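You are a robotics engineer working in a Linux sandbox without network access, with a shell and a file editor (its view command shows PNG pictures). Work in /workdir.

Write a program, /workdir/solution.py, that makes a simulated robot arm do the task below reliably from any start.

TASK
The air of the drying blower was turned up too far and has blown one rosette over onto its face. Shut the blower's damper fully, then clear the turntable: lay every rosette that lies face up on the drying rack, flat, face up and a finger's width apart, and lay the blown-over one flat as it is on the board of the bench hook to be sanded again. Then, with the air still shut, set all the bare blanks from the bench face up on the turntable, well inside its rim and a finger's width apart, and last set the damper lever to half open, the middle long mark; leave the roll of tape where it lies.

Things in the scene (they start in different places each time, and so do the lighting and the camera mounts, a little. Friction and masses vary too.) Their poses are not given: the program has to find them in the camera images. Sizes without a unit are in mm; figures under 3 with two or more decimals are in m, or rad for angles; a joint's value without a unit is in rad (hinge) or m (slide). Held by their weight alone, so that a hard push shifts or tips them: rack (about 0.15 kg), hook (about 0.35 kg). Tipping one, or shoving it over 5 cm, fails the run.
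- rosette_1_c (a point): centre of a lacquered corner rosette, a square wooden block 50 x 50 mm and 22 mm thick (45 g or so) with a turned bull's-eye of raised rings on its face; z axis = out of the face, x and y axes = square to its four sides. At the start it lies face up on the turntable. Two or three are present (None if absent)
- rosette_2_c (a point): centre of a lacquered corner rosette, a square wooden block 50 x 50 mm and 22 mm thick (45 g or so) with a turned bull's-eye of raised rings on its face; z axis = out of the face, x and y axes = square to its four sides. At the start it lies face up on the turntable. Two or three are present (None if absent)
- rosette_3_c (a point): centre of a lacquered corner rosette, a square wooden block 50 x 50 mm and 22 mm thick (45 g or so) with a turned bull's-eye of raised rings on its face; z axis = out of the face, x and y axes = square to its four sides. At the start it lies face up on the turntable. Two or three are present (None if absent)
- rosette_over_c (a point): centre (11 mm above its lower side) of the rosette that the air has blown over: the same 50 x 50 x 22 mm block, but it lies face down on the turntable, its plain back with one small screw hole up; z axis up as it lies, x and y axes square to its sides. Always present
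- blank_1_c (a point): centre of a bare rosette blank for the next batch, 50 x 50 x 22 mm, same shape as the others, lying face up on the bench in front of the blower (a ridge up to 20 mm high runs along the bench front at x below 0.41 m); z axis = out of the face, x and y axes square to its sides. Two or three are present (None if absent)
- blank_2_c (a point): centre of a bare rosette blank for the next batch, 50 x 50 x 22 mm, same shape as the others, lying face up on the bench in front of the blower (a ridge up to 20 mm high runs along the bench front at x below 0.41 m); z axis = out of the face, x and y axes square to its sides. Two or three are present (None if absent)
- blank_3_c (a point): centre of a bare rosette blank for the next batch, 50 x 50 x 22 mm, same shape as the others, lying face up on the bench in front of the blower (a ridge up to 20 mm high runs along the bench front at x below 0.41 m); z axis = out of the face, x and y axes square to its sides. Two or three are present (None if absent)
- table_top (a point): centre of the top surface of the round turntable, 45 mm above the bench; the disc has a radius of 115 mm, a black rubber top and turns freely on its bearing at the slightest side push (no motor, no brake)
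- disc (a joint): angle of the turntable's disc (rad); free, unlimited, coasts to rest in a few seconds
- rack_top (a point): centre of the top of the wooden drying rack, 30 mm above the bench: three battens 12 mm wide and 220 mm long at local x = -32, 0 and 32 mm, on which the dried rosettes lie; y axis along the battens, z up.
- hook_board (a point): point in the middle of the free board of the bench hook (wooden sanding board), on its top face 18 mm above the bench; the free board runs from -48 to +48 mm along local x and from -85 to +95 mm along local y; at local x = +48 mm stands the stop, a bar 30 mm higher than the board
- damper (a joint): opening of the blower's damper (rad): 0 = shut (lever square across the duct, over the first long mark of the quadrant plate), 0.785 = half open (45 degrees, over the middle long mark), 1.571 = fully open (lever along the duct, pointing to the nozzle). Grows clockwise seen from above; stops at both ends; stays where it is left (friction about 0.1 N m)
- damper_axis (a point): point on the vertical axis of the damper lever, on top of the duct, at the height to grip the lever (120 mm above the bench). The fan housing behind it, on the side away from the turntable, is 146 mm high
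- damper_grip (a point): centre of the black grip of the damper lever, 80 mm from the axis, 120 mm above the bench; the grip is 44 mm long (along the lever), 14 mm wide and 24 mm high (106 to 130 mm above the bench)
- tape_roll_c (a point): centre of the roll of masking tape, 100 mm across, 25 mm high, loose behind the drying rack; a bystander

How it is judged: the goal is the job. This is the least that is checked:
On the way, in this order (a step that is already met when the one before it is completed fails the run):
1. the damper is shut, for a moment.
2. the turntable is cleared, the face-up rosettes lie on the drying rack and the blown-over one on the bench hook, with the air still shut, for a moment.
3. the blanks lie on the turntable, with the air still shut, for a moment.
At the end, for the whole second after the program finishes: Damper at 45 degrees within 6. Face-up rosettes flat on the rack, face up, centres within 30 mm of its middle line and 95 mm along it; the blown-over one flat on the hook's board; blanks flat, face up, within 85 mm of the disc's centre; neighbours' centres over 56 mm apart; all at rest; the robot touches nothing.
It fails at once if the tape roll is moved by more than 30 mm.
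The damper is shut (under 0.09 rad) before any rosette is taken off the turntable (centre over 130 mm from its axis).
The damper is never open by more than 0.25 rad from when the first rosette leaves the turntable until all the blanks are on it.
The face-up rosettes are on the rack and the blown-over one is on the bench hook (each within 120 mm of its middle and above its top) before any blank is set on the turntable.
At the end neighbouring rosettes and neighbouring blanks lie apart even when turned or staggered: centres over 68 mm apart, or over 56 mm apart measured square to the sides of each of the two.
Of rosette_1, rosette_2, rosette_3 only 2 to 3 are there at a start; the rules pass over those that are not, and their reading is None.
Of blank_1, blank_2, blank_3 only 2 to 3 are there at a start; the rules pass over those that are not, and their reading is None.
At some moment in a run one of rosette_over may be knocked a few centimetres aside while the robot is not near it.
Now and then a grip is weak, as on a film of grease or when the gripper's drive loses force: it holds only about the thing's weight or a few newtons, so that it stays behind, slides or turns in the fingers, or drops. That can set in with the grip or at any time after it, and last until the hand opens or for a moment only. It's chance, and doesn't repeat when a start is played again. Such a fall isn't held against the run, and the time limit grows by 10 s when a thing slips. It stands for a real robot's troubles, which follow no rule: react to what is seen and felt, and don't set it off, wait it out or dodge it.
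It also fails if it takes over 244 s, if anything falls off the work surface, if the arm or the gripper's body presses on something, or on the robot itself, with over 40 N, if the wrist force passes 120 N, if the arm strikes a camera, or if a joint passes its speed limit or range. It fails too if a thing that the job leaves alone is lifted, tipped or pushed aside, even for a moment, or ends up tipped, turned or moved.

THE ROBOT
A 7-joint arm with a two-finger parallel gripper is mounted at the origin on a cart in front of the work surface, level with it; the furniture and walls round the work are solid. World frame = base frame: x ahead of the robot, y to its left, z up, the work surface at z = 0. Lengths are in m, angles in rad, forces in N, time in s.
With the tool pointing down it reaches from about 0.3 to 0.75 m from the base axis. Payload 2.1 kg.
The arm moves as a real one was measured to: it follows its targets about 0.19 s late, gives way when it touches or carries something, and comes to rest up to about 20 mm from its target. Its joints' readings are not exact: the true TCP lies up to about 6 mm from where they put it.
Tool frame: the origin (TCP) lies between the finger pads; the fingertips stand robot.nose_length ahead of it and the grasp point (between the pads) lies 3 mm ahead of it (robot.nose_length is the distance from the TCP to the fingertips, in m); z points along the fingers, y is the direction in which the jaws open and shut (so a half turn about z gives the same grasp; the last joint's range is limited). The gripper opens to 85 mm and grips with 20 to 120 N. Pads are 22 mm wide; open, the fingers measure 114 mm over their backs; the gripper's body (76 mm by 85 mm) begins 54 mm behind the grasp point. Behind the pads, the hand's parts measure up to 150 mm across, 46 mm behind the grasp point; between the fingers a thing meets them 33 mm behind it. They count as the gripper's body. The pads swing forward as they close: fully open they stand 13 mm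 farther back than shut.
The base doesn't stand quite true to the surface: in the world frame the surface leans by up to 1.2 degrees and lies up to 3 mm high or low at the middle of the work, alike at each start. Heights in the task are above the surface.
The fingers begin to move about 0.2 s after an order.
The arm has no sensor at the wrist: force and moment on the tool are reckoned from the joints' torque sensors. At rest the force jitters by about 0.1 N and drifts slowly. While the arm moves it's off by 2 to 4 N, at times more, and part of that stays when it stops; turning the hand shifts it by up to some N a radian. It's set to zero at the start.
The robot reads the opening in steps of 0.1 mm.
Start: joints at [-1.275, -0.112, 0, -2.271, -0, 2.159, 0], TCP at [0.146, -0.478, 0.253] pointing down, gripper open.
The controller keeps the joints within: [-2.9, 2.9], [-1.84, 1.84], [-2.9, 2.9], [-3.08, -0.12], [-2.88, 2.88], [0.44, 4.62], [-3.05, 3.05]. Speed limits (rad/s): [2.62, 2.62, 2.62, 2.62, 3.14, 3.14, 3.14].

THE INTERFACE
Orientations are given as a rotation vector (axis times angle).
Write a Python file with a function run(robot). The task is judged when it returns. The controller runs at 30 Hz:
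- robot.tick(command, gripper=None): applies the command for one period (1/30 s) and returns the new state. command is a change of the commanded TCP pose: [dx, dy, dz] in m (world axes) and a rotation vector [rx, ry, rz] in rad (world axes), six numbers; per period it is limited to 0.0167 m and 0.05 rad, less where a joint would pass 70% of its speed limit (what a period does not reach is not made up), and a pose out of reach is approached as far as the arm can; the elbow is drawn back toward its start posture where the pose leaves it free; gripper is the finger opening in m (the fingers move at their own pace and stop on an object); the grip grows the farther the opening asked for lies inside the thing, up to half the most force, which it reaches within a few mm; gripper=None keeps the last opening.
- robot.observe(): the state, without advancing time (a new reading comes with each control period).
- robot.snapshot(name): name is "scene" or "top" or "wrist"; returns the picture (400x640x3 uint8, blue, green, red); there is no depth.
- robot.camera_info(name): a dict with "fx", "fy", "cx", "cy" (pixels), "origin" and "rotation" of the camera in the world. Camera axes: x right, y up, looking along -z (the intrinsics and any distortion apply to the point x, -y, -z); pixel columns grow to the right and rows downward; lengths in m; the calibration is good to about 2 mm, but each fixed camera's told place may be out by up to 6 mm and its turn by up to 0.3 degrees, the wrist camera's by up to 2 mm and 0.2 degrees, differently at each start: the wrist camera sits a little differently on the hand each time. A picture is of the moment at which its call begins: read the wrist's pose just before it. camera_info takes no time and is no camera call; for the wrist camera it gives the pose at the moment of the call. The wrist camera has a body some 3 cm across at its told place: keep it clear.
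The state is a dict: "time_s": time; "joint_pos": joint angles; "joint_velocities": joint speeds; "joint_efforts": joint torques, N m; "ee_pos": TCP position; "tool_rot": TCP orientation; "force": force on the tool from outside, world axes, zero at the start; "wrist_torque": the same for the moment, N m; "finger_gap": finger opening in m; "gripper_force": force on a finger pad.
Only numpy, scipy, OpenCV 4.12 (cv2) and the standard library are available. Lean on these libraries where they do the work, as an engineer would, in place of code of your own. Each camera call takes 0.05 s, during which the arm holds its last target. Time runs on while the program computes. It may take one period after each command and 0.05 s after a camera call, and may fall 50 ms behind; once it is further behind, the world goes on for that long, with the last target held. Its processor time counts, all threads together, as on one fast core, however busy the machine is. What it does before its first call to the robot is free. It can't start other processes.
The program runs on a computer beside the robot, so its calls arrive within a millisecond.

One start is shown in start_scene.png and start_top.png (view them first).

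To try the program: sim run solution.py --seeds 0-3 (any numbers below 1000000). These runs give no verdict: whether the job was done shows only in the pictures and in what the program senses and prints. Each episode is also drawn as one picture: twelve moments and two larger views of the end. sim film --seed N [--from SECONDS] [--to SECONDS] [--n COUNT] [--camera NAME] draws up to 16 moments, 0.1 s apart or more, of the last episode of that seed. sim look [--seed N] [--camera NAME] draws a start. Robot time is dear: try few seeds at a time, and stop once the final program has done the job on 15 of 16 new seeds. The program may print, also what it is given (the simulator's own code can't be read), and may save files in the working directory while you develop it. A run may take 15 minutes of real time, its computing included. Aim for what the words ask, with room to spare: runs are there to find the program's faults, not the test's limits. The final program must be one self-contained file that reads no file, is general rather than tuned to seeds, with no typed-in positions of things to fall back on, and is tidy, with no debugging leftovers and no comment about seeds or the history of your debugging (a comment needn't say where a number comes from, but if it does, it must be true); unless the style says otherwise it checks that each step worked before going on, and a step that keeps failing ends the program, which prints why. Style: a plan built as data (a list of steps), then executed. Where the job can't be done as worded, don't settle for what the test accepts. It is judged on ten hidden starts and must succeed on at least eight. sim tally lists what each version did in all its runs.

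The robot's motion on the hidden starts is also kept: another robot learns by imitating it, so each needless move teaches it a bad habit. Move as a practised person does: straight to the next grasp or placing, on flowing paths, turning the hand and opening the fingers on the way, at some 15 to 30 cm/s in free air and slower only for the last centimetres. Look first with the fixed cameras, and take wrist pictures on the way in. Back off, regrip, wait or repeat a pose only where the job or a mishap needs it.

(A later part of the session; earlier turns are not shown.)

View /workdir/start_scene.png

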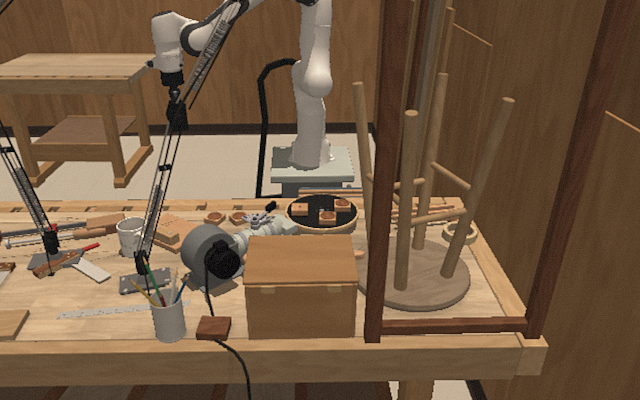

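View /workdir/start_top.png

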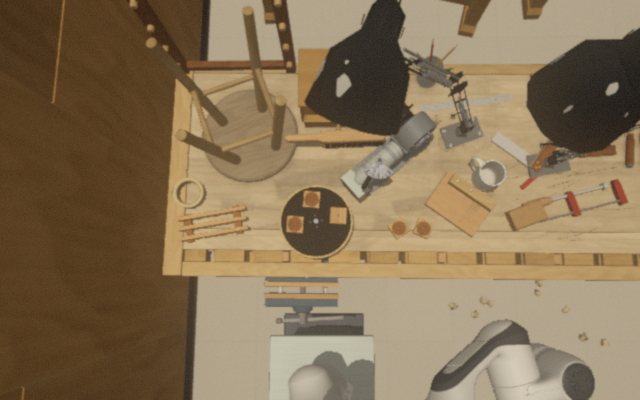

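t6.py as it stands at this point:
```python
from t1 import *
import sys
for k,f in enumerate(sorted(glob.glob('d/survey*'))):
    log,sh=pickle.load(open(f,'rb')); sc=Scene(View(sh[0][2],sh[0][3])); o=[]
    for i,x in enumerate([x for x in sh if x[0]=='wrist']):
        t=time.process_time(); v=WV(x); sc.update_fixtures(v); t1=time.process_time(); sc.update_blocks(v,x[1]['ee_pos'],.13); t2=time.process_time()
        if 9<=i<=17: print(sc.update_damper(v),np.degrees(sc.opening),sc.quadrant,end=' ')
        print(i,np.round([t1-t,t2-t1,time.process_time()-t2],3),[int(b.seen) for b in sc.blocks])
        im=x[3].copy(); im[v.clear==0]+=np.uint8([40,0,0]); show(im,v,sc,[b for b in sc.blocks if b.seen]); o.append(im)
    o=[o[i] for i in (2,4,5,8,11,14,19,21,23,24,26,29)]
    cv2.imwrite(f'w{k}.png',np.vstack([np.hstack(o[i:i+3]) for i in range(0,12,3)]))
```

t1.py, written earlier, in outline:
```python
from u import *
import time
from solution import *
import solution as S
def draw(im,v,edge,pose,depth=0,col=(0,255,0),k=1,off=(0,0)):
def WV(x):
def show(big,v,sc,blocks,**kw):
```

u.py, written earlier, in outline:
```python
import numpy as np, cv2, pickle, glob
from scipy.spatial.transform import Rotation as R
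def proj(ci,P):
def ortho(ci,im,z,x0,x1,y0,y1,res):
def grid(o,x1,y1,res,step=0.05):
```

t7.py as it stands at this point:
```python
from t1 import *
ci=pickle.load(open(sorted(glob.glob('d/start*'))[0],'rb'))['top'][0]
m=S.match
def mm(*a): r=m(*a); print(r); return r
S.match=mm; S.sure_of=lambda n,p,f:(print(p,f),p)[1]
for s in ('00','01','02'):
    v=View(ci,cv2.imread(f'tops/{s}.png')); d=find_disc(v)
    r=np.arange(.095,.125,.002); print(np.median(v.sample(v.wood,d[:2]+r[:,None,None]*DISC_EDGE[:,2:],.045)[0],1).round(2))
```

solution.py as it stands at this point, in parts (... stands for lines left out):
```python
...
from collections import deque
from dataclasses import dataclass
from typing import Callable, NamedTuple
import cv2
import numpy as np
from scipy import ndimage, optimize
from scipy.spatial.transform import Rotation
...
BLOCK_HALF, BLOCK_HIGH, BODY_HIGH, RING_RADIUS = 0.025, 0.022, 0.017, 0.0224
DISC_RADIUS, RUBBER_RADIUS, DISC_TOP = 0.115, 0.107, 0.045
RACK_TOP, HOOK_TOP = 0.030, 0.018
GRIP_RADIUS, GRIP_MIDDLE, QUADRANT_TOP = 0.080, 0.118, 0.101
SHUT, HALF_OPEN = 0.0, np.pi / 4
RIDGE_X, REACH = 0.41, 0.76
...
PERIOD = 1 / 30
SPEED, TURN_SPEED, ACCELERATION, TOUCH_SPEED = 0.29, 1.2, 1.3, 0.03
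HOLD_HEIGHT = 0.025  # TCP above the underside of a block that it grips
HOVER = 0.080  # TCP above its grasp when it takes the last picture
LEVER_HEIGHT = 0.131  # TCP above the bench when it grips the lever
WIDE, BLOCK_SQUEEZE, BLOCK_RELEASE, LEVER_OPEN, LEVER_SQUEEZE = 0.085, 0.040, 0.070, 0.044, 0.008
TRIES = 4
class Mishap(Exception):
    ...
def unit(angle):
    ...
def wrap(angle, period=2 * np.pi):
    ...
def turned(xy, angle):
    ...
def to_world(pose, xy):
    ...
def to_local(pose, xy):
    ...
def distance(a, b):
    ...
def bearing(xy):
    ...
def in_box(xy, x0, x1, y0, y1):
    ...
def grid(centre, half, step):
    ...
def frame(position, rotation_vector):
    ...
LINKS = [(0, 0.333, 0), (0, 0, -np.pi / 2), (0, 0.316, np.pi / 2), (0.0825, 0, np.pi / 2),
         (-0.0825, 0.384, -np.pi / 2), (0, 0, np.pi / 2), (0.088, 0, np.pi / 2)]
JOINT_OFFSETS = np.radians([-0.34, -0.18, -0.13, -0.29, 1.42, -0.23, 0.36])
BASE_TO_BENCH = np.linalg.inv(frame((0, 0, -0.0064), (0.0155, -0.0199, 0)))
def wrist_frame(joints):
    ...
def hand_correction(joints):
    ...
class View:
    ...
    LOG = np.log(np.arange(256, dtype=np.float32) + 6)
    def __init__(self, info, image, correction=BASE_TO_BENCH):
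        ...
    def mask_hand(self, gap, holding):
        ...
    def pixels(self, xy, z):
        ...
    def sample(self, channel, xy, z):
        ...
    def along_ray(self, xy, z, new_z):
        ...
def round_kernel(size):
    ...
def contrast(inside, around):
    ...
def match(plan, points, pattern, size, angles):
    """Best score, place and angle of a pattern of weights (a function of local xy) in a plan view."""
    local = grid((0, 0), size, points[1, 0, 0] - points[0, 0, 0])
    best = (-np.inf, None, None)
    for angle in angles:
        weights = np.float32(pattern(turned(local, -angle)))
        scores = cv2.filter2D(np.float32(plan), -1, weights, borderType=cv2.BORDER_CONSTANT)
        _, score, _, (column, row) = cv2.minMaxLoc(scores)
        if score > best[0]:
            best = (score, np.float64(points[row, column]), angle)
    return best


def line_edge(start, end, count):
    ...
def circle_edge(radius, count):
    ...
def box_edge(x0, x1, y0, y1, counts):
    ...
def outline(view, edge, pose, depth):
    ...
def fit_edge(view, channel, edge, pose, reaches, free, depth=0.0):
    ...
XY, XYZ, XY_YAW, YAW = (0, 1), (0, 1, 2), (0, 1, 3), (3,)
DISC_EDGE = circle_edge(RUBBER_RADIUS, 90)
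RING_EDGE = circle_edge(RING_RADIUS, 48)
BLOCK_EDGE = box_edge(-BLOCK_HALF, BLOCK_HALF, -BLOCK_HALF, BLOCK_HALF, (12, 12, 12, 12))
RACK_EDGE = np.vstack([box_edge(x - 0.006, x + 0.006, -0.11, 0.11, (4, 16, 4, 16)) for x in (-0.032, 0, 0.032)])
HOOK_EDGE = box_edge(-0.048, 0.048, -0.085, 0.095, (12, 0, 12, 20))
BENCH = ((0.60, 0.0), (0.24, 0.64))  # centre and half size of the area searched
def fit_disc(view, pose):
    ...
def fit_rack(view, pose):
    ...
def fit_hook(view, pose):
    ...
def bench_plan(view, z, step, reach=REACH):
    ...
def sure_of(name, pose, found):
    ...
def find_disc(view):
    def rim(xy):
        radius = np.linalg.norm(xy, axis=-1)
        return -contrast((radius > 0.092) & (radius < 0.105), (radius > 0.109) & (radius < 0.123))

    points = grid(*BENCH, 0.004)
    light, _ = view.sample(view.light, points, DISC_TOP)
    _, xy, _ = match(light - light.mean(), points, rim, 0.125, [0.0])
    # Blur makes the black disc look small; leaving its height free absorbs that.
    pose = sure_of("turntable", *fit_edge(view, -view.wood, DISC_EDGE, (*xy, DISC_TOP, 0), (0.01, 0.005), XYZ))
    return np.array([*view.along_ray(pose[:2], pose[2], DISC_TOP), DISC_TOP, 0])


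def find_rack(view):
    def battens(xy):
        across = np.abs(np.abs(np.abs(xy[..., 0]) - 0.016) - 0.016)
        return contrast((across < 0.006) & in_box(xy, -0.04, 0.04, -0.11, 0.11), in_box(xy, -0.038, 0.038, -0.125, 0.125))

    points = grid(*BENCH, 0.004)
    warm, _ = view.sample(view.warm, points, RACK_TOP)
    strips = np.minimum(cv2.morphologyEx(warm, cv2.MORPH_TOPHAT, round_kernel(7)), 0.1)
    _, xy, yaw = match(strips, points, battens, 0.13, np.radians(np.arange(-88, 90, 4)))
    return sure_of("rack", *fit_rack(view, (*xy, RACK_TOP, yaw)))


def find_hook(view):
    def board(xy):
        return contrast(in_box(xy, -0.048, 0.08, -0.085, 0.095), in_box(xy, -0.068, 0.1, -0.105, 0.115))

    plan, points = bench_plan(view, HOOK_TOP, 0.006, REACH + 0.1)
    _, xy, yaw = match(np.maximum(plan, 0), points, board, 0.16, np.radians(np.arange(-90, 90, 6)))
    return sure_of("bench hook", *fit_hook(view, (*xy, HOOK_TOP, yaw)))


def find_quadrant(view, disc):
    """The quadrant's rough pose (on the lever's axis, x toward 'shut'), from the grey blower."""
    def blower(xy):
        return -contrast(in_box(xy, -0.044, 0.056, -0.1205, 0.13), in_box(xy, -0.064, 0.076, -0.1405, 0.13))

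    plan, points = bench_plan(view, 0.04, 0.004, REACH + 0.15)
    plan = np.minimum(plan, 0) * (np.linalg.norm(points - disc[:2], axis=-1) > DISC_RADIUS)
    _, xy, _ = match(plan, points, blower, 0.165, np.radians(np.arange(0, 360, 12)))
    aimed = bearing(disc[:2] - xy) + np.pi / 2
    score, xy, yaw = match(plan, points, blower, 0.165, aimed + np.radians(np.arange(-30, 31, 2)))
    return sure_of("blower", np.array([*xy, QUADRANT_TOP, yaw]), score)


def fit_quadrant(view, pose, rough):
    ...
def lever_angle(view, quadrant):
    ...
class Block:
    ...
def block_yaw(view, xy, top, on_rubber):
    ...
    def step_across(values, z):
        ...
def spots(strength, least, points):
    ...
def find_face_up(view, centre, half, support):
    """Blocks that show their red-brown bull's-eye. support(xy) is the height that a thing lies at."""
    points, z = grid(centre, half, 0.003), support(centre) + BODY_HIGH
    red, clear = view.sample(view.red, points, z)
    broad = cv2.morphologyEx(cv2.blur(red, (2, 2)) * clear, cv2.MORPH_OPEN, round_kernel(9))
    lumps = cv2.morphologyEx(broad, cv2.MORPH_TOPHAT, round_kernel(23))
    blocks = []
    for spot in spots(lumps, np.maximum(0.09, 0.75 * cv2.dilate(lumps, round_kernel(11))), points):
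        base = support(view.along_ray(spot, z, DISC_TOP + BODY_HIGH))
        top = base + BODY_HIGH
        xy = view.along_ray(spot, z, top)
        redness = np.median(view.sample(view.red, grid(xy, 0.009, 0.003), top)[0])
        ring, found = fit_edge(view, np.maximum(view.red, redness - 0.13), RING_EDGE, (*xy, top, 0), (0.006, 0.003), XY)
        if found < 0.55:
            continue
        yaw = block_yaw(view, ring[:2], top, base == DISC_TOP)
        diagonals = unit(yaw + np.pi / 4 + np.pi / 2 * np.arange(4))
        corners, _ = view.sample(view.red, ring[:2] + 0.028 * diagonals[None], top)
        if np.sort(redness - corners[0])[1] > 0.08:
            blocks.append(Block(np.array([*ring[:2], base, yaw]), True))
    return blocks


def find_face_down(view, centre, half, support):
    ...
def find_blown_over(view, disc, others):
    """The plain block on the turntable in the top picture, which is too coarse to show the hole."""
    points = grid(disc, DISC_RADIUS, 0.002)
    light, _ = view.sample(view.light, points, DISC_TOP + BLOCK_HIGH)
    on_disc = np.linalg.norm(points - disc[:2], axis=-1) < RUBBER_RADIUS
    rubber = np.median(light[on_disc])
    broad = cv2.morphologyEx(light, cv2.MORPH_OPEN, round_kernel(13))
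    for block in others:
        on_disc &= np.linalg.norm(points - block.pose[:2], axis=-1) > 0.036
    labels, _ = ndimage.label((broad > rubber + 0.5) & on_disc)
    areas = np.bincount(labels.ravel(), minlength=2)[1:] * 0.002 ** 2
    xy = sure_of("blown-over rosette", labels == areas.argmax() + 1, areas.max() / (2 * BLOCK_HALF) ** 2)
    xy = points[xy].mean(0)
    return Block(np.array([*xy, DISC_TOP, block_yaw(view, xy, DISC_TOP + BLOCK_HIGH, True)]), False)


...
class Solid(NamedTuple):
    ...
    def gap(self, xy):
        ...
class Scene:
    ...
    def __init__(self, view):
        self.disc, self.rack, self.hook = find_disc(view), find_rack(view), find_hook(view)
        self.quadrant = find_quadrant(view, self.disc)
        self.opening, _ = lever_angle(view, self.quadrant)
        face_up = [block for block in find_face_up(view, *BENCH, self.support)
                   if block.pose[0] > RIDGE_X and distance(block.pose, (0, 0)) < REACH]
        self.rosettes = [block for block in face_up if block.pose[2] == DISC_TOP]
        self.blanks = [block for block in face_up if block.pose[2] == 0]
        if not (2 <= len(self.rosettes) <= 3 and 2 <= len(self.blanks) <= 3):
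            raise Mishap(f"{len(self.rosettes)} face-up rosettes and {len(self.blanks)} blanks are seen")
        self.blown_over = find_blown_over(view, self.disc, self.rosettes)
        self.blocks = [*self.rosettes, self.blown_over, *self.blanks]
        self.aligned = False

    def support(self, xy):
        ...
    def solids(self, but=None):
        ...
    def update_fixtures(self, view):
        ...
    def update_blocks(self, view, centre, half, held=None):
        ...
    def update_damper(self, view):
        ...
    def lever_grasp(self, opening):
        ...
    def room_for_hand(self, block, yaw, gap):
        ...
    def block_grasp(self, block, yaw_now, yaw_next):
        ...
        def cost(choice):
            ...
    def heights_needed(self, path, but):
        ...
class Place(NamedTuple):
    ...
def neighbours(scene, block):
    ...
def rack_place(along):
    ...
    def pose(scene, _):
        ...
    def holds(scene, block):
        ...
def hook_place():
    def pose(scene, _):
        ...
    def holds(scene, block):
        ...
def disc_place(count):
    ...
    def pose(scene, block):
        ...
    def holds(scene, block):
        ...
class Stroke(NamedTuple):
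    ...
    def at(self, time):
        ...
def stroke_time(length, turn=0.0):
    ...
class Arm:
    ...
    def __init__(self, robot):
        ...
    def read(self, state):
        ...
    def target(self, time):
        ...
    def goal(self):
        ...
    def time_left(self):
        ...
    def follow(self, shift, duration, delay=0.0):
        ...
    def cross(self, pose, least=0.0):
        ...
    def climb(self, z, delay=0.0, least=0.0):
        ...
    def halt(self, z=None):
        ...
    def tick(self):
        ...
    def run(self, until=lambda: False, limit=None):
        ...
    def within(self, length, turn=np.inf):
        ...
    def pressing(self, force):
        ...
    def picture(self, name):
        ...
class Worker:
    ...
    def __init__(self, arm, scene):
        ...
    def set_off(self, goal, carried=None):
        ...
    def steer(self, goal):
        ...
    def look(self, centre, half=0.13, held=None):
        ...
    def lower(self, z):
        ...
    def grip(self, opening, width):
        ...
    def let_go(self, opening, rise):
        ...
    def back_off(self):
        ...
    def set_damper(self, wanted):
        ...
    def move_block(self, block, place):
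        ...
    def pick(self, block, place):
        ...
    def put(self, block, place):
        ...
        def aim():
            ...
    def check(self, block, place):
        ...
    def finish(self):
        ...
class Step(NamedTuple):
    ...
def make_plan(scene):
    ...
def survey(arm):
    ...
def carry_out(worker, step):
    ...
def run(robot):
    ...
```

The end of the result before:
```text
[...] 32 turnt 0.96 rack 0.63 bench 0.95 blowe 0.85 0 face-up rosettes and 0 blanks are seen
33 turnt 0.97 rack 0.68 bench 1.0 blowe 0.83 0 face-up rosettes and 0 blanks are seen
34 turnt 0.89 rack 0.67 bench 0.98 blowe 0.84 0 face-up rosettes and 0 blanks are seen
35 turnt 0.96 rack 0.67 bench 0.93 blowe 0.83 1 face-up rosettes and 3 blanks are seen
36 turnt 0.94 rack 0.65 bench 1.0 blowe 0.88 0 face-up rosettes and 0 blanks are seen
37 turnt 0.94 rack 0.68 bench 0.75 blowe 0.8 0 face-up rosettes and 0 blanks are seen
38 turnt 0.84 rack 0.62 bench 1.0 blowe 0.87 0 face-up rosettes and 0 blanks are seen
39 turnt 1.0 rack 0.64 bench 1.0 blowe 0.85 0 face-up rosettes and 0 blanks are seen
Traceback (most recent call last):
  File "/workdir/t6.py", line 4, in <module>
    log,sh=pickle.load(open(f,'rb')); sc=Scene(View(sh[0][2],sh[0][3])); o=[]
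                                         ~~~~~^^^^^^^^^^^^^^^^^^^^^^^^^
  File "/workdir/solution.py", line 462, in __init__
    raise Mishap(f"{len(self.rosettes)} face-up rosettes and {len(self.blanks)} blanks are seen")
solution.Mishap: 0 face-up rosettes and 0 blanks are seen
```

```bash
cd /workdir; python3 - <<'E'
s=open('solution.py').read()
def rep(a,b):
    global s
    assert a in s,a
    s=s.replace(a,b)
rep('''(*xy, top, 0), (0.006, 0.003), XY)
        if found < 0.55:
            continue
        yaw = block_yaw(view, ring[:2], top,''','''(*xy, top, 0), (0.006, 0.003), XYZ)
        size = (view.origin[2] - top) / (view.origin[2] - ring[2])
        if found < 0.55 or not 0.75 < size < 1.25:
            continue
        xy = view.along_ray(ring[:2], ring[2], top)
        yaw = block_yaw(view, xy, top,''')
rep("view.red, ring[:2] + 0.028","view.red, xy + 0.028")
rep("Block(np.array([*ring[:2], base, yaw]), True)","Block(np.array([*xy, base, yaw]), True)")
open('solution.py','w').write(s)
E
python3 t1.py; python3 t6.py; cat > t7.py <<'E'
from t1 import *
ci=pickle.load(open(sorted(glob.glob('d/start*'))[0],'rb'))['top'][0]
m=S.match
def mm(*a): r=m(*a); print(r); return r
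S.match=mm; S.sure_of=lambda n,p,f:(print(p,f),p)[1]
o=[]
for s in ('20','27','25'):
    v=View(ci,cv2.imread(f'tops/{s}.png')); d=find_hook(v); o.append(bench_plan(v,.018,.003,.86)[0][::-1,::-1]*127+127)
cv2.imwrite('m.png',np.uint8(np.vstack(o)))
E
python3 t7.py
```

View /workdir/m.png

```text
00 turnt 0.94 rack 0.69 bench 1.0 blowe 0.83 blown 1.01 3 2 64 212 13 -39 0.68
01 turnt 0.99 rack 0.7 bench 1.0 blowe 0.8 blown 1.05 3 2 53 215 18 -32 0.57
02 turnt 0.99 rack 0.66 bench 0.98 blowe 0.87 blown 1.0 3 2 56 216 9 -33 0.46
03 turnt 0.96 rack 0.65 bench 0.98 blowe 0.83 blown 1.02 3 3 74 217 18 -33 0.47
04 turnt 0.97 rack 0.65 bench 1.0 blowe 0.81 blown 1.04 3 3 56 221 17 -38 0.46
05 turnt 0.99 rack 0.67 bench 0.89 blowe 0.84 blown 1.24 3 2 59 216 12 -41 0.47
06 turnt 0.92 rack 0.65 bench 0.82 blowe 0.85 blown 0.86 3 2 74 215 3 -45 0.49
07 turnt 1.0 rack 0.71 bench 0.98 blowe 0.82 blown 1.09 3 3 73 215 6 -36 0.51
08 turnt 0.94 rack 0.68 bench 0.91 blowe 0.87 blown 0.98 3 3 58 220 10 -32 0.67
09 turnt 0.97 rack 0.62 bench 0.93 blowe 0.88 blown 1.62 2 3 55 217 8 -39 0.46
10 turnt 0.88 rack 0.68 bench 0.7 blowe 0.79 blown 0.97 2 2 66 215 14 -38 0.66
11 turnt 0.98 rack 0.58 bench 1.0 blowe 0.87 blown 1.03 3 2 80 212 8 -35 0.73
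12 turnt 0.97 rack 0.7 bench 0.73 blowe 0.83 blown 1.66 2 3 66 217 6 -44 0.68
13 turnt 0.93 rack 0.67 bench 1.0 blowe 0.8 blown 0.94 3 3 78 215 16 -26 0.7
14 turnt 0.98 rack 0.63 bench 1.0 blowe 0.85 1 face-up rosettes and 3 blanks are seen
15 turnt 0.98 rack 0.72 bench 1.0 blowe 0.85 blown 0.97 2 2 66 213 16 -26 0.62
16 turnt 0.93 rack 0.69 bench 0.91 blowe 0.86 blown 2.6 2 3 54 214 18 -29 0.62
17 turnt 0.98 rack 0.76 bench 1.0 blowe 0.82 blown 0.99 2 3 73 217 8 -29 0.7
18 turnt 0.97 rack 0.68 bench 0.86 blowe 0.85 blown 0.92 3 3 68 213 7 -28 0.72
19 turnt 0.93 rack 0.68 bench 0.95 blowe 0.83 blown 0.8 3 3 63 214 12 -39 0.69
20 turnt 1.0 rack 0.69 bench 0.0 the top camera does not show the bench hook
21 turnt 0.91 rack 0.71 bench 0.89 blowe 0.8 blown 0.8 3 3 82 213 15 -32 0.5
22 turnt 0.87 rack 0.63 bench 0.82 blowe 0.8 blown 0.97 3 3 56 216 12 -30 0.53
23 turnt 0.99 rack 0.69 bench 0.8 blowe 0.83 blown 1.62 2 2 73 211 14 -39 0.44
24 turnt 0.9 rack 0.63 bench 1.0 blowe 0.85 blown 0.95 2 3 71 216 16 -42 0.51
25 turnt 0.92 rack 0.51 bench 0.86 blowe 0.85 blown 1.01 2 2 61 215 16 -38 0.65
26 turnt 1.0 rack 0.7 bench 0.91 blowe 0.85 blown 1.07 2 3 80 218 18 -25 0.67
27 turnt 0.98 rack 0.68 bench 0.61 blowe 0.87 blown 0.92 3 2 64 215 18 -37 0.72
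28 turnt 1.0 rack 0.64 bench 1.0 blowe 0.88 blown 1.01 3 3 79 218 10 -40 0.7
29 turnt 1.0 rack 0.71 bench 0.98 blowe 0.79 blown 1.4 2 2 61 216 4 -32 0.71
30 turnt 0.97 rack 0.7 bench 0.91 blowe 0.84 blown 0.99 2 3 71 217 15 -37 0.69
31 turnt 0.96 rack 0.68 bench 0.84 blowe 0.85 blown 0.97 3 3 68 213 12 -34 0.73
32 turnt 0.96 rack 0.63 bench 0.95 blowe 0.85 blown 1.12 2 3 76 214 13 -37 0.71
33 turnt 0.97 rack 0.68 bench 1.0 blowe 0.83 blown 2.66 2 3 61 215 15 -41 0.61
34 turnt 0.89 rack 0.67 bench 0.98 blowe 0.84 blown 0.87 3 2 66 219 17 -30 0.62
35 turnt 0.96 rack 0.67 bench 0.93 blowe 0.83 1 face-up rosettes and 3 blanks are seen
36 turnt 0.94 rack 0.65 bench 1.0 blowe 0.88 blown 0.99 2 2 61 216 7 -35 0.59
37 turnt 0.94 rack 0.68 bench 0.75 blowe 0.8 blown 1.01 3 3 67 212 3 -41 0.55
38 turnt 0.84 rack 0.62 bench 1.0 blowe 0.87 blown 1.66 2 2 80 213 16 -25 0.58
39 turnt 1.0 rack 0.64 bench 1.0 blowe 0.85 blown 0.96 3 3 80 216 5 -37 0.69
0 [0.01  0.015 0.   ] [0, 0, 0, 0, 0, 1, 0]
1 [0.009 0.016 0.   ] [0, 0, 0, 0, 0, 1, 0]
2 [0.005 0.028 0.   ] [0, 0, 0, 0, 0, 1, 0]
3 [0.007 0.02  0.   ] [0, 0, 0, 0, 0, 1, 1]
4 [0.008 0.025 0.   ] [0, 0, 0, 0, 1, 1, 1]
5 [0.007 0.02  0.   ] [0, 0, 0, 0, 1, 1, 1]
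6 [0.005 0.026 0.   ] [0, 0, 0, 0, 1, 1, 1]
7 [0.003 0.022 0.   ] [0, 0, 0, 0, 1, 1, 1]
8 [0.005 0.021 0.   ] [0, 0, 0, 0, 1, 1, 1]
quadrant 0.0056627137
False 72.0 [ 0.66799998 -0.192       0.101       3.81151251] 9 [0.007 0.029 0.011] [0, 0, 0, 0, 1, 1, 1]
quadrant 0.62582904
False 72.0 [ 0.66799998 -0.192       0.101       3.81151251] 10 [0.008 0.027 0.011] [0, 0, 0, 0, 1, 1, 1]
quadrant 0.65264285
False 72.0 [ 0.66799998 -0.192       0.101       3.81151251] 11 [0.007 0.025 0.012] [0, 0, 0, 0, 1, 1, 1]
quadrant 0.52618897
True 75.25 [ 0.66504476 -0.18999659  0.101       3.82151251] 12 [0.007 0.034 0.012] [0, 0, 0, 0, 1, 1, 1]
quadrant 0.49862295
True 75.49999999999999 [ 0.66504476 -0.18999659  0.101       3.82151251] 13 [0.006 0.012 0.012] [0, 0, 0, 0, 0, 0, 0]
quadrant 0.5652205
True 75.75 [ 0.66464475 -0.18999659  0.101       3.82151251] 14 [0.007 0.013 0.012] [0, 0, 0, 0, 0, 0, 0]
quadrant 0.7479908
True 75.50000000000001 [ 0.6647043  -0.18899068  0.101       3.83651251] 15 [0.006 0.023 0.012] [0, 0, 0, 0, 0, 0, 1]
quadrant 0.5933676
True 75.00000000000001 [ 0.6647043  -0.18899068  0.101       3.83651251] 16 [0.01  0.018 0.012] [0, 0, 0, 0, 0, 0, 1]
quadrant 0.56732994
True 74.75 [ 0.66464475 -0.18999659  0.101       3.82151251] 17 [0.009 0.019 0.012] [0, 0, 0, 0, 0, 0, 1]
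18 [0.008 0.037 0.   ] [0, 1, 1, 1, 1, 0, 0]
19 [0.007 0.04  0.   ] [1, 1, 1, 1, 0, 0, 0]
20 [0.008 0.041 0.   ] [1, 1, 1, 1, 0, 0, 0]
21 [0.007 0.043 0.   ] [1, 1, 1, 1, 0, 0, 0]
22 [0.008 0.039 0.   ] [1, 0, 1, 1, 0, 0, 0]
23 [0.007 0.03  0.   ] [1, 0, 1, 1, 0, 0, 0]
24 [0.006 0.01  0.   ] [0, 0, 0, 0, 0, 0, 0]
25 [0.007 0.018 0.   ] [0, 0, 0, 0, 0, 0, 0]
26 [0.008 0.011 0.   ] [0, 0, 0, 0, 0, 0, 0]
27 [0.007 0.018 0.   ] [0, 0, 0, 0, 0, 0, 0]
28 [0.007 0.022 0.   ] [0, 0, 0, 0, 0, 0, 0]
29 [0.007 0.017 0.   ] [0, 0, 0, 0, 0, 0, 0]
0 [0.006 0.015 0.   ] [0, 0, 0, 0, 1, 0]
1 [0.006 0.024 0.   ] [0, 0, 0, 0, 1, 0]
2 [0.006 0.024 0.   ] [0, 0, 0, 0, 1, 0]
3 [0.006 0.022 0.   ] [0, 0, 0, 0, 1, 1]
4 [0.007 0.022 0.   ] [0, 0, 0, 0, 1, 1]
5 [0.006 0.021 0.   ] [0, 0, 0, 0, 1, 1]
6 [0.003 0.021 0.   ] [0, 0, 0, 0, 1, 1]
7 [0.004 0.021 0.   ] [0, 0, 0, 0, 1, 1]
8 [0.003 0.021 0.   ] [0, 0, 0, 0, 1, 1]
quadrant 0.0
False 62.000000000000014 [ 0.68400002 -0.18799999  0.101       3.72125492] 9 [0.003 0.021 0.011] [0, 0, 0, 0, 1, 1]
quadrant 0.5478942
False 62.000000000000014 [ 0.68400002 -0.18799999  0.101       3.72125492] 10 [0.007 0.016 0.012] [0, 0, 0, 0, 1, 1]
quadrant 0.5802987
False 62.000000000000014 [ 0.68400002 -0.18799999  0.101       3.72125492] 11 [0.007 0.016 0.012] [0, 0, 0, 0, 1, 1]
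quadrant 0.4875258
False 62.000000000000014 [ 0.68400002 -0.18799999  0.101       3.72125492] 12 [0.007 0.016 0.011] [0, 0, 0, 0, 1, 1]
quadrant 0.48821157
True 70.75 [ 0.68065473 -0.18780169  0.101       3.78625492] 13 [0.007 0.017 0.01 ] [0, 1, 0, 0, 0, 1]
quadrant 0.5912993
True 70.5 [ 0.68016481 -0.18840383  0.101       3.77125492] 14 [0.005 0.012 0.009] [0, 1, 0, 0, 0, 0]
quadrant 0.55370617
True 70.25 [ 0.67876481 -0.18740383  0.101       3.77125492] 15 [0.007 0.011 0.012] [0, 0, 0, 0, 0, 1]
quadrant 0.27655855
False 70.25 [ 0.67876481 -0.18740383  0.101       3.77125492] 16 [0.01  0.013 0.013] [0, 0, 0, 0, 0, 1]
quadrant 0.29051352
False 70.25 [ 0.67876481 -0.18740383  0.101       3.77125492] 17 [0.01  0.011 0.011] [0, 0, 0, 0, 0, 1]
18 [0.008 0.039 0.   ] [1, 1, 0, 1, 0, 0]
19 [0.008 0.048 0.   ] [1, 1, 1, 1, 0, 0]
20 [0.007 0.044 0.   ] [1, 1, 1, 1, 0, 0]
21 [0.007 0.047 0.   ] [1, 1, 1, 1, 0, 0]
22 [0.008 0.036 0.   ] [1, 1, 1, 0, 0, 0]
23 [0.007 0.043 0.   ] [1, 1, 1, 1, 0, 0]
24 [0.011 0.022 0.   ] [0, 0, 0, 0, 0, 0]
25 [0.007 0.015 0.   ] [0, 0, 0, 0, 0, 0]
26 [0.008 0.017 0.   ] [0, 0, 0, 0, 0, 0]
27 [0.009 0.021 0.   ] [0, 0, 0, 0, 0, 0]
28 [0.008 0.014 0.   ] [0, 0, 0, 0, 0, 0]
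29 [0.008 0.011 0.   ] [0, 0, 0, 0, 0, 0]
(0.5860891938209534, array([0.46200001, 0.55199999]), np.float64(0.0))
[0.47556124 0.54267127 0.018      0.15487007] 0.0
(0.7525448799133301, array([ 0.50999999, -0.414     ]), np.float64(-0.6283185307179586))
[ 0.5093433  -0.4131128   0.018      -0.65135481] 0.6136363636363636
(0.6196805238723755, array([ 0.52200001, -0.41999999]), np.float64(-0.6283185307179586))
[ 0.51856716 -0.41664704  0.018      -0.66728072] 0.8636363636363636
```

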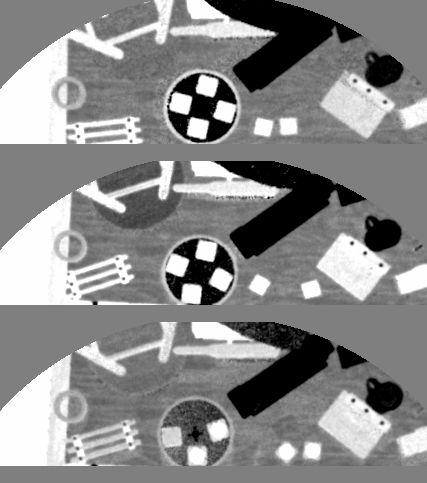

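```bash
cd /workdir; python3 - <<'E'
s=open('solution.py').read()
def rep(a,b):
    global s
    assert a in s,a
    s=s.replace(a,b)
rep('''"""Best score, place and angle of a pattern of weights (a function of local xy) in a plan view."""''','''"""(score, xy, angle) of a pattern of weights in a plan view, for each angle, the best first."""''')
rep('''    best = (-np.inf, None, None)
''','''    matches = []
''')
rep('''        if score > best[0]:
            best = (score, np.float64(points[row, column]), angle)
    return best''','''        matches.append((score, np.float64(points[row, column]), angle))
    return sorted(matches, key=lambda entry: -entry[0])''')
rep("rim, 0.125, [0.0])","rim, 0.125, [0.0])[0]")
rep("np.arange(-88, 90, 4)))","np.arange(-88, 90, 4)))[0]")
rep("np.arange(0, 360, 12)))","np.arange(0, 360, 12)))[0]")
rep("np.arange(-30, 31, 2)))","np.arange(-30, 31, 2)))[0]")
rep('''    _, xy, yaw = match(np.maximum(plan, 0), points, board, 0.16, np.radians(np.arange(-90, 90, 6)))
    return sure_of("bench hook", *fit_hook(view, (*xy, HOOK_TOP, yaw)))''','''    matches = match(np.maximum(plan, 0), points, board, 0.16, np.radians(np.arange(-90, 90, 6)))
    fits = [fit_hook(view, (*xy, HOOK_TOP, yaw)) for _, xy, yaw in matches[:8]]
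    return sure_of("bench hook", *max(fits, key=lambda fit: fit[1]))''')
rep("(broad > rubber + 0.5)","(broad > (rubber + broad[on_disc].max()) / 2)")
open('solution.py','w').write(s)
s=s.replace("        if found < 0.55 or","        if xy[0]>.41 and abs(xy[1]+.1)<.28 and xy[0]<.65: print('   ',xy.round(3),base,round(redness,2),round(found,2),round(size,2))\n        if found < 0.55 or").replace("        if np.sort(redness","        print('      ',(redness-corners[0]).round(2))\n        if np.sort(redness")
open('sdbg.py','w').write(s)
E
cat > t7.py <<'E'
from u import *
from sdbg import *
ci=pickle.load(open(sorted(glob.glob('d/start*'))[0],'rb'))['top'][0]
for s in ('14','35','33','00'):
    print(s)
    try: Scene(View(ci,cv2.imread(f'tops/{s}.png')))
    except Mishap: pass
E
python3 t7.py
```

View /workdir/w0.png

```text
14
       [0.17 0.18 0.18 0.18]
    [ 0.444 -0.323] 0.0 0.37 1.0 0.86
       [0.19 0.19 0.2  0.2 ]
    [ 0.444 -0.241] 0.0 0.37 1.0 0.86
       [0.2 0.2 0.2 0.2]
    [ 0.447 -0.164] 0.0 0.37 1.0 0.86
       [0.19 0.19 0.19 0.2 ]
    [ 0.456 -0.036] 0.045 0.15 0.17 0.93
    [ 0.462 -0.032] 0.045 0.13 0.21 0.93
    [ 0.488 -0.055] 0.045 0.17 0.83 1.42
    [0.522 0.029] 0.045 0.37 1.0 0.86
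       [0.19 0.19 0.19 0.17]
    [ 0.564 -0.089] 0.0 0.11 0.0 1.51
       [0.1  0.13 0.   0.  ]
35
       [0.14 0.16 0.15 0.15]
    [ 0.441 -0.312] 0.0 0.31 1.0 0.92
       [0.14 0.16 0.15 0.16]
    [ 0.443 -0.232] 0.0 0.3 1.0 0.93
       [0.14 0.15 0.14 0.15]
    [ 0.453 -0.159] 0.0 0.31 1.0 0.93
       [0.16 0.15 0.14 0.16]
    [ 0.473 -0.055] 0.045 0.32 1.0 0.92
       [0.17 0.17 0.15 0.16]
33
    [ 0.432 -0.327] 0.0 0.33 1.0 0.88
       [0.19 0.18 0.18 0.2 ]
    [ 0.431 -0.036] 0.045 0.33 0.98 0.88
       [0.17 0.17 0.19 0.19]
    [ 0.435 -0.172] 0.0 0.33 1.0 0.88
       [0.2  0.18 0.19 0.2 ]
    [ 0.523 -0.032] 0.045 0.16 0.81 1.45
    [0.51  0.061] 0.045 0.33 1.0 0.88
       [0.18 0.17 0.19 0.18]
       [0.03 0.09 0.22 0.23]
       [0.13 0.12 0.01 0.11]
00
    [ 0.444 -0.326] 0.0 0.36 1.0 0.89
       [0.17 0.18 0.17 0.19]
    [ 0.444 -0.252] 0.0 0.36 1.0 0.89
       [0.17 0.16 0.17 0.16]
    [ 0.452 -0.02 ] 0.045 0.36 1.0 0.9
       [0.17 0.15 0.16 0.16]
    [0.477 0.069] 0.045 0.19 0.75 1.41
    [ 0.538 -0.05 ] 0.045 0.35 0.94 0.9
       [0.17 0.15 0.14 0.14]
    [0.571 0.043] 0.045 0.36 0.98 0.9
       [0.15 0.16 0.16 0.16]
```

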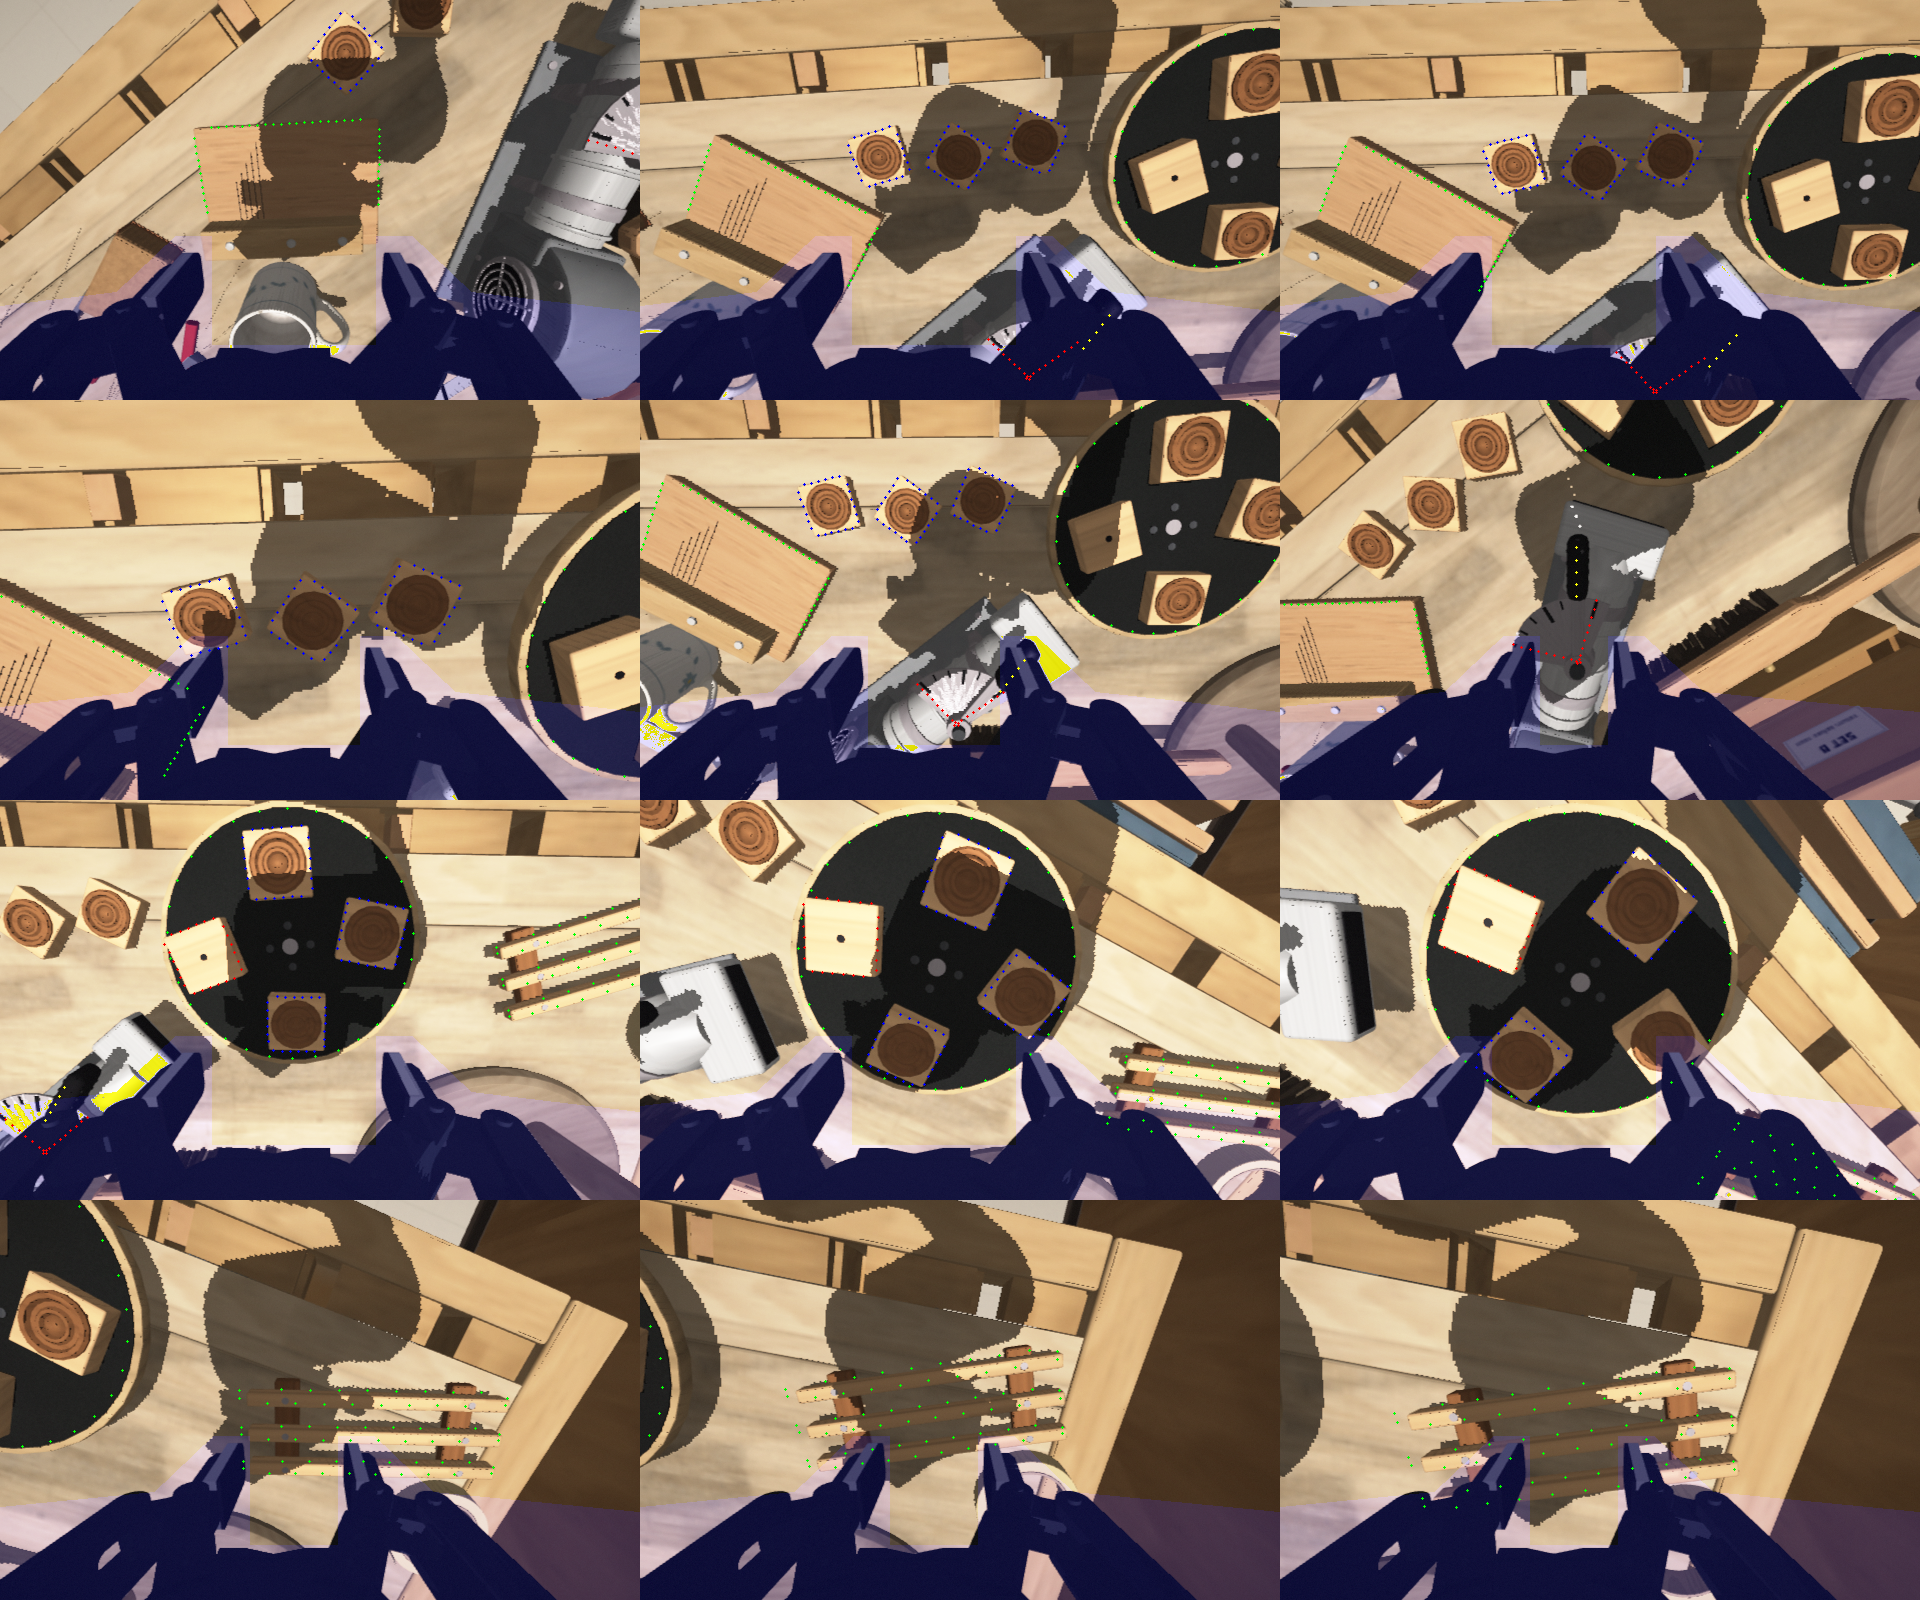

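```bash
cd /workdir; python3 - <<'E'
s=open('solution.py').read()
def rep(a,b):
    global s
    assert a in s,a
    s=s.replace(a,b)
rep('''[block for block in find_face_up(view, *BENCH, self.support)
                   if block.pose[0] > RIDGE_X and distance(block.pose, (0, 0)) < REACH]''','''[block for block in find_face_up(view, *BENCH, self.support) if distance(block.pose, (0, 0)) < REACH]''')
rep("if block.pose[2] == 0]","if block.pose[2] == 0 and block.pose[0] > RIDGE_X]")
open('solution.py','w').write(s)
E
python3 t1.py | cut -c1-100 | awk '{printf "%s %s %s %s %s|", $1,$7,$11,$12,$13}'; echo
cat > go.sh <<'E'
cat solution.py tail.py $2 > dev.py; sim run dev.py --seeds $1
E
time sh go.sh 0,10
```

```text
00 1.0 1.02 3 2|01 1.0 1.05 3 2|02 0.98 1.0 3 2|03 1.0 1.04 3 3|04 1.0 1.04 3 3|05 0.89 1.27 3 2|06 0.82 0.97 3 2|07 1.0 1.09 3 3|08 0.95 1.0 3 3|09 0.93 1.0 2 3|10 0.7 1.0 2 2|11 1.0 1.03 3 2|12 0.8 1.49 2 3|13 1.0 1.02 3 3|14 1.0 1.11 2 3|15 1.0 1.05 2 2|16 0.95 2.35 2 3|17 1.0 1.07 2 3|18 0.89 0.93 3 3|19 0.95 1.17 3 3|20 0.82 0.98 3 2|21 0.89 0.91 3 3|22 0.84 0.97 3 3|23 0.82 1.28 2 2|24 1.0 1.0 2 3|25 0.89 1.01 2 2|26 0.91 1.19 2 3|27 0.64 0.95 3 2|28 1.0 1.01 3 3|29 1.0 1.26 2 2|30 0.93 1.0 2 3|31 0.86 0.97 3 3|32 0.98 1.03 2 3|33 1.0 1.37 2 3|34 0.98 0.97 3 2|35 0.95 1.0 2 3|36 1.0 1.05 2 2|37 0.77 1.01 3 3|38 1.0 1.7 2 2|39 1.0 0.98 3 3|
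seed 0: ran (32.87 s, 0.31 s of it while the program computed)
  peaks (forces smoothed over 0.04 s; joint_speed as a share of its limit): {'wrist_N': 9.85, 'joint_speed': 0.42}
  printed:
    quadrant 0.7033199
    quadrant 0.5066775
    damper -1.2499999999999998
      7.8 s  done: shut the damper
    touch True [ -5.9  -5.5   1.4 -15.1]
     14.7 s  done: lay rosette 1 on the rack
    touch True [-6.6 -5.1  2.1  0.8]
     22.0 s  done: lay rosette 2 on the rack
    touch True [-4.5 -2.6  3.   0.1]
     28.8 s  lay rosette 3 on the rack: the block does not lie right on the rack
     30.3 s  lay rosette 3 on the rack: the block is not where it was
     30.6 s  lay rosette 3 on the rack: the block is not where it was
     30.9 s  lay rosette 3 on the rack: the block is not where it was
    Stopped: could not lay rosette 3 on the rack in 4 tries.
    rack [[-19, -1], [-16, -93], [-19, 74]] hook [-335, 388] disc [[-58, -340], [-59, -266]] damper -1.2
    d/run_1799224335.31.pkl
seed 10: ran (49.4 s, 0.33 s of it while the program computed)
  peaks (forces smoothed over 0.04 s; joint_speed as a share of its limit): {'wrist_N': 13.64, 'joint_speed': 0.47}
  printed:
    quadrant 0.69787985
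    quadrant 0.63078314
    damper -0.24999999999999986
      7.1 s  done: shut the damper
    touch True [ -6.2  -5.5   2.2 -15.5]
     14.1 s  done: lay rosette 1 on the rack
    touch True [-3.6 -3.6  4.1  0.4]
     21.3 s  done: lay rosette 2 on the rack
    touch True [-6.2  5.9  5.1 -5.8]
     30.0 s  done: lay the blown-over rosette on the bench hook
    touch True [-4.9 -1.7  2.5  1.1]
     36.4 s  done: set blank 1 on the turntable
    touch True [-7.1 -0.3  1.3  1.8]
     42.3 s  done: set blank 2 on the turntable
    quadrant 0.6416397
    quadrant 0.70137036
    damper 44.75
     48.0 s  done: set the damper half open
     48.0 s  done: come to rest
    rack [[-18, 34], [-17, -42]] hook [-7, 9] disc [[-39, 45], [48, -12]] damper 44.8
    d/run_1799224354.56.pkl
seed 0 drawn, picture: /workdir/pics/film_6_0.png
seed 10 drawn, picture: /workdir/pics/film_6_10.png
2 run

real	2m7.362s
user	0m0.046s
sys	0m0.009s
```

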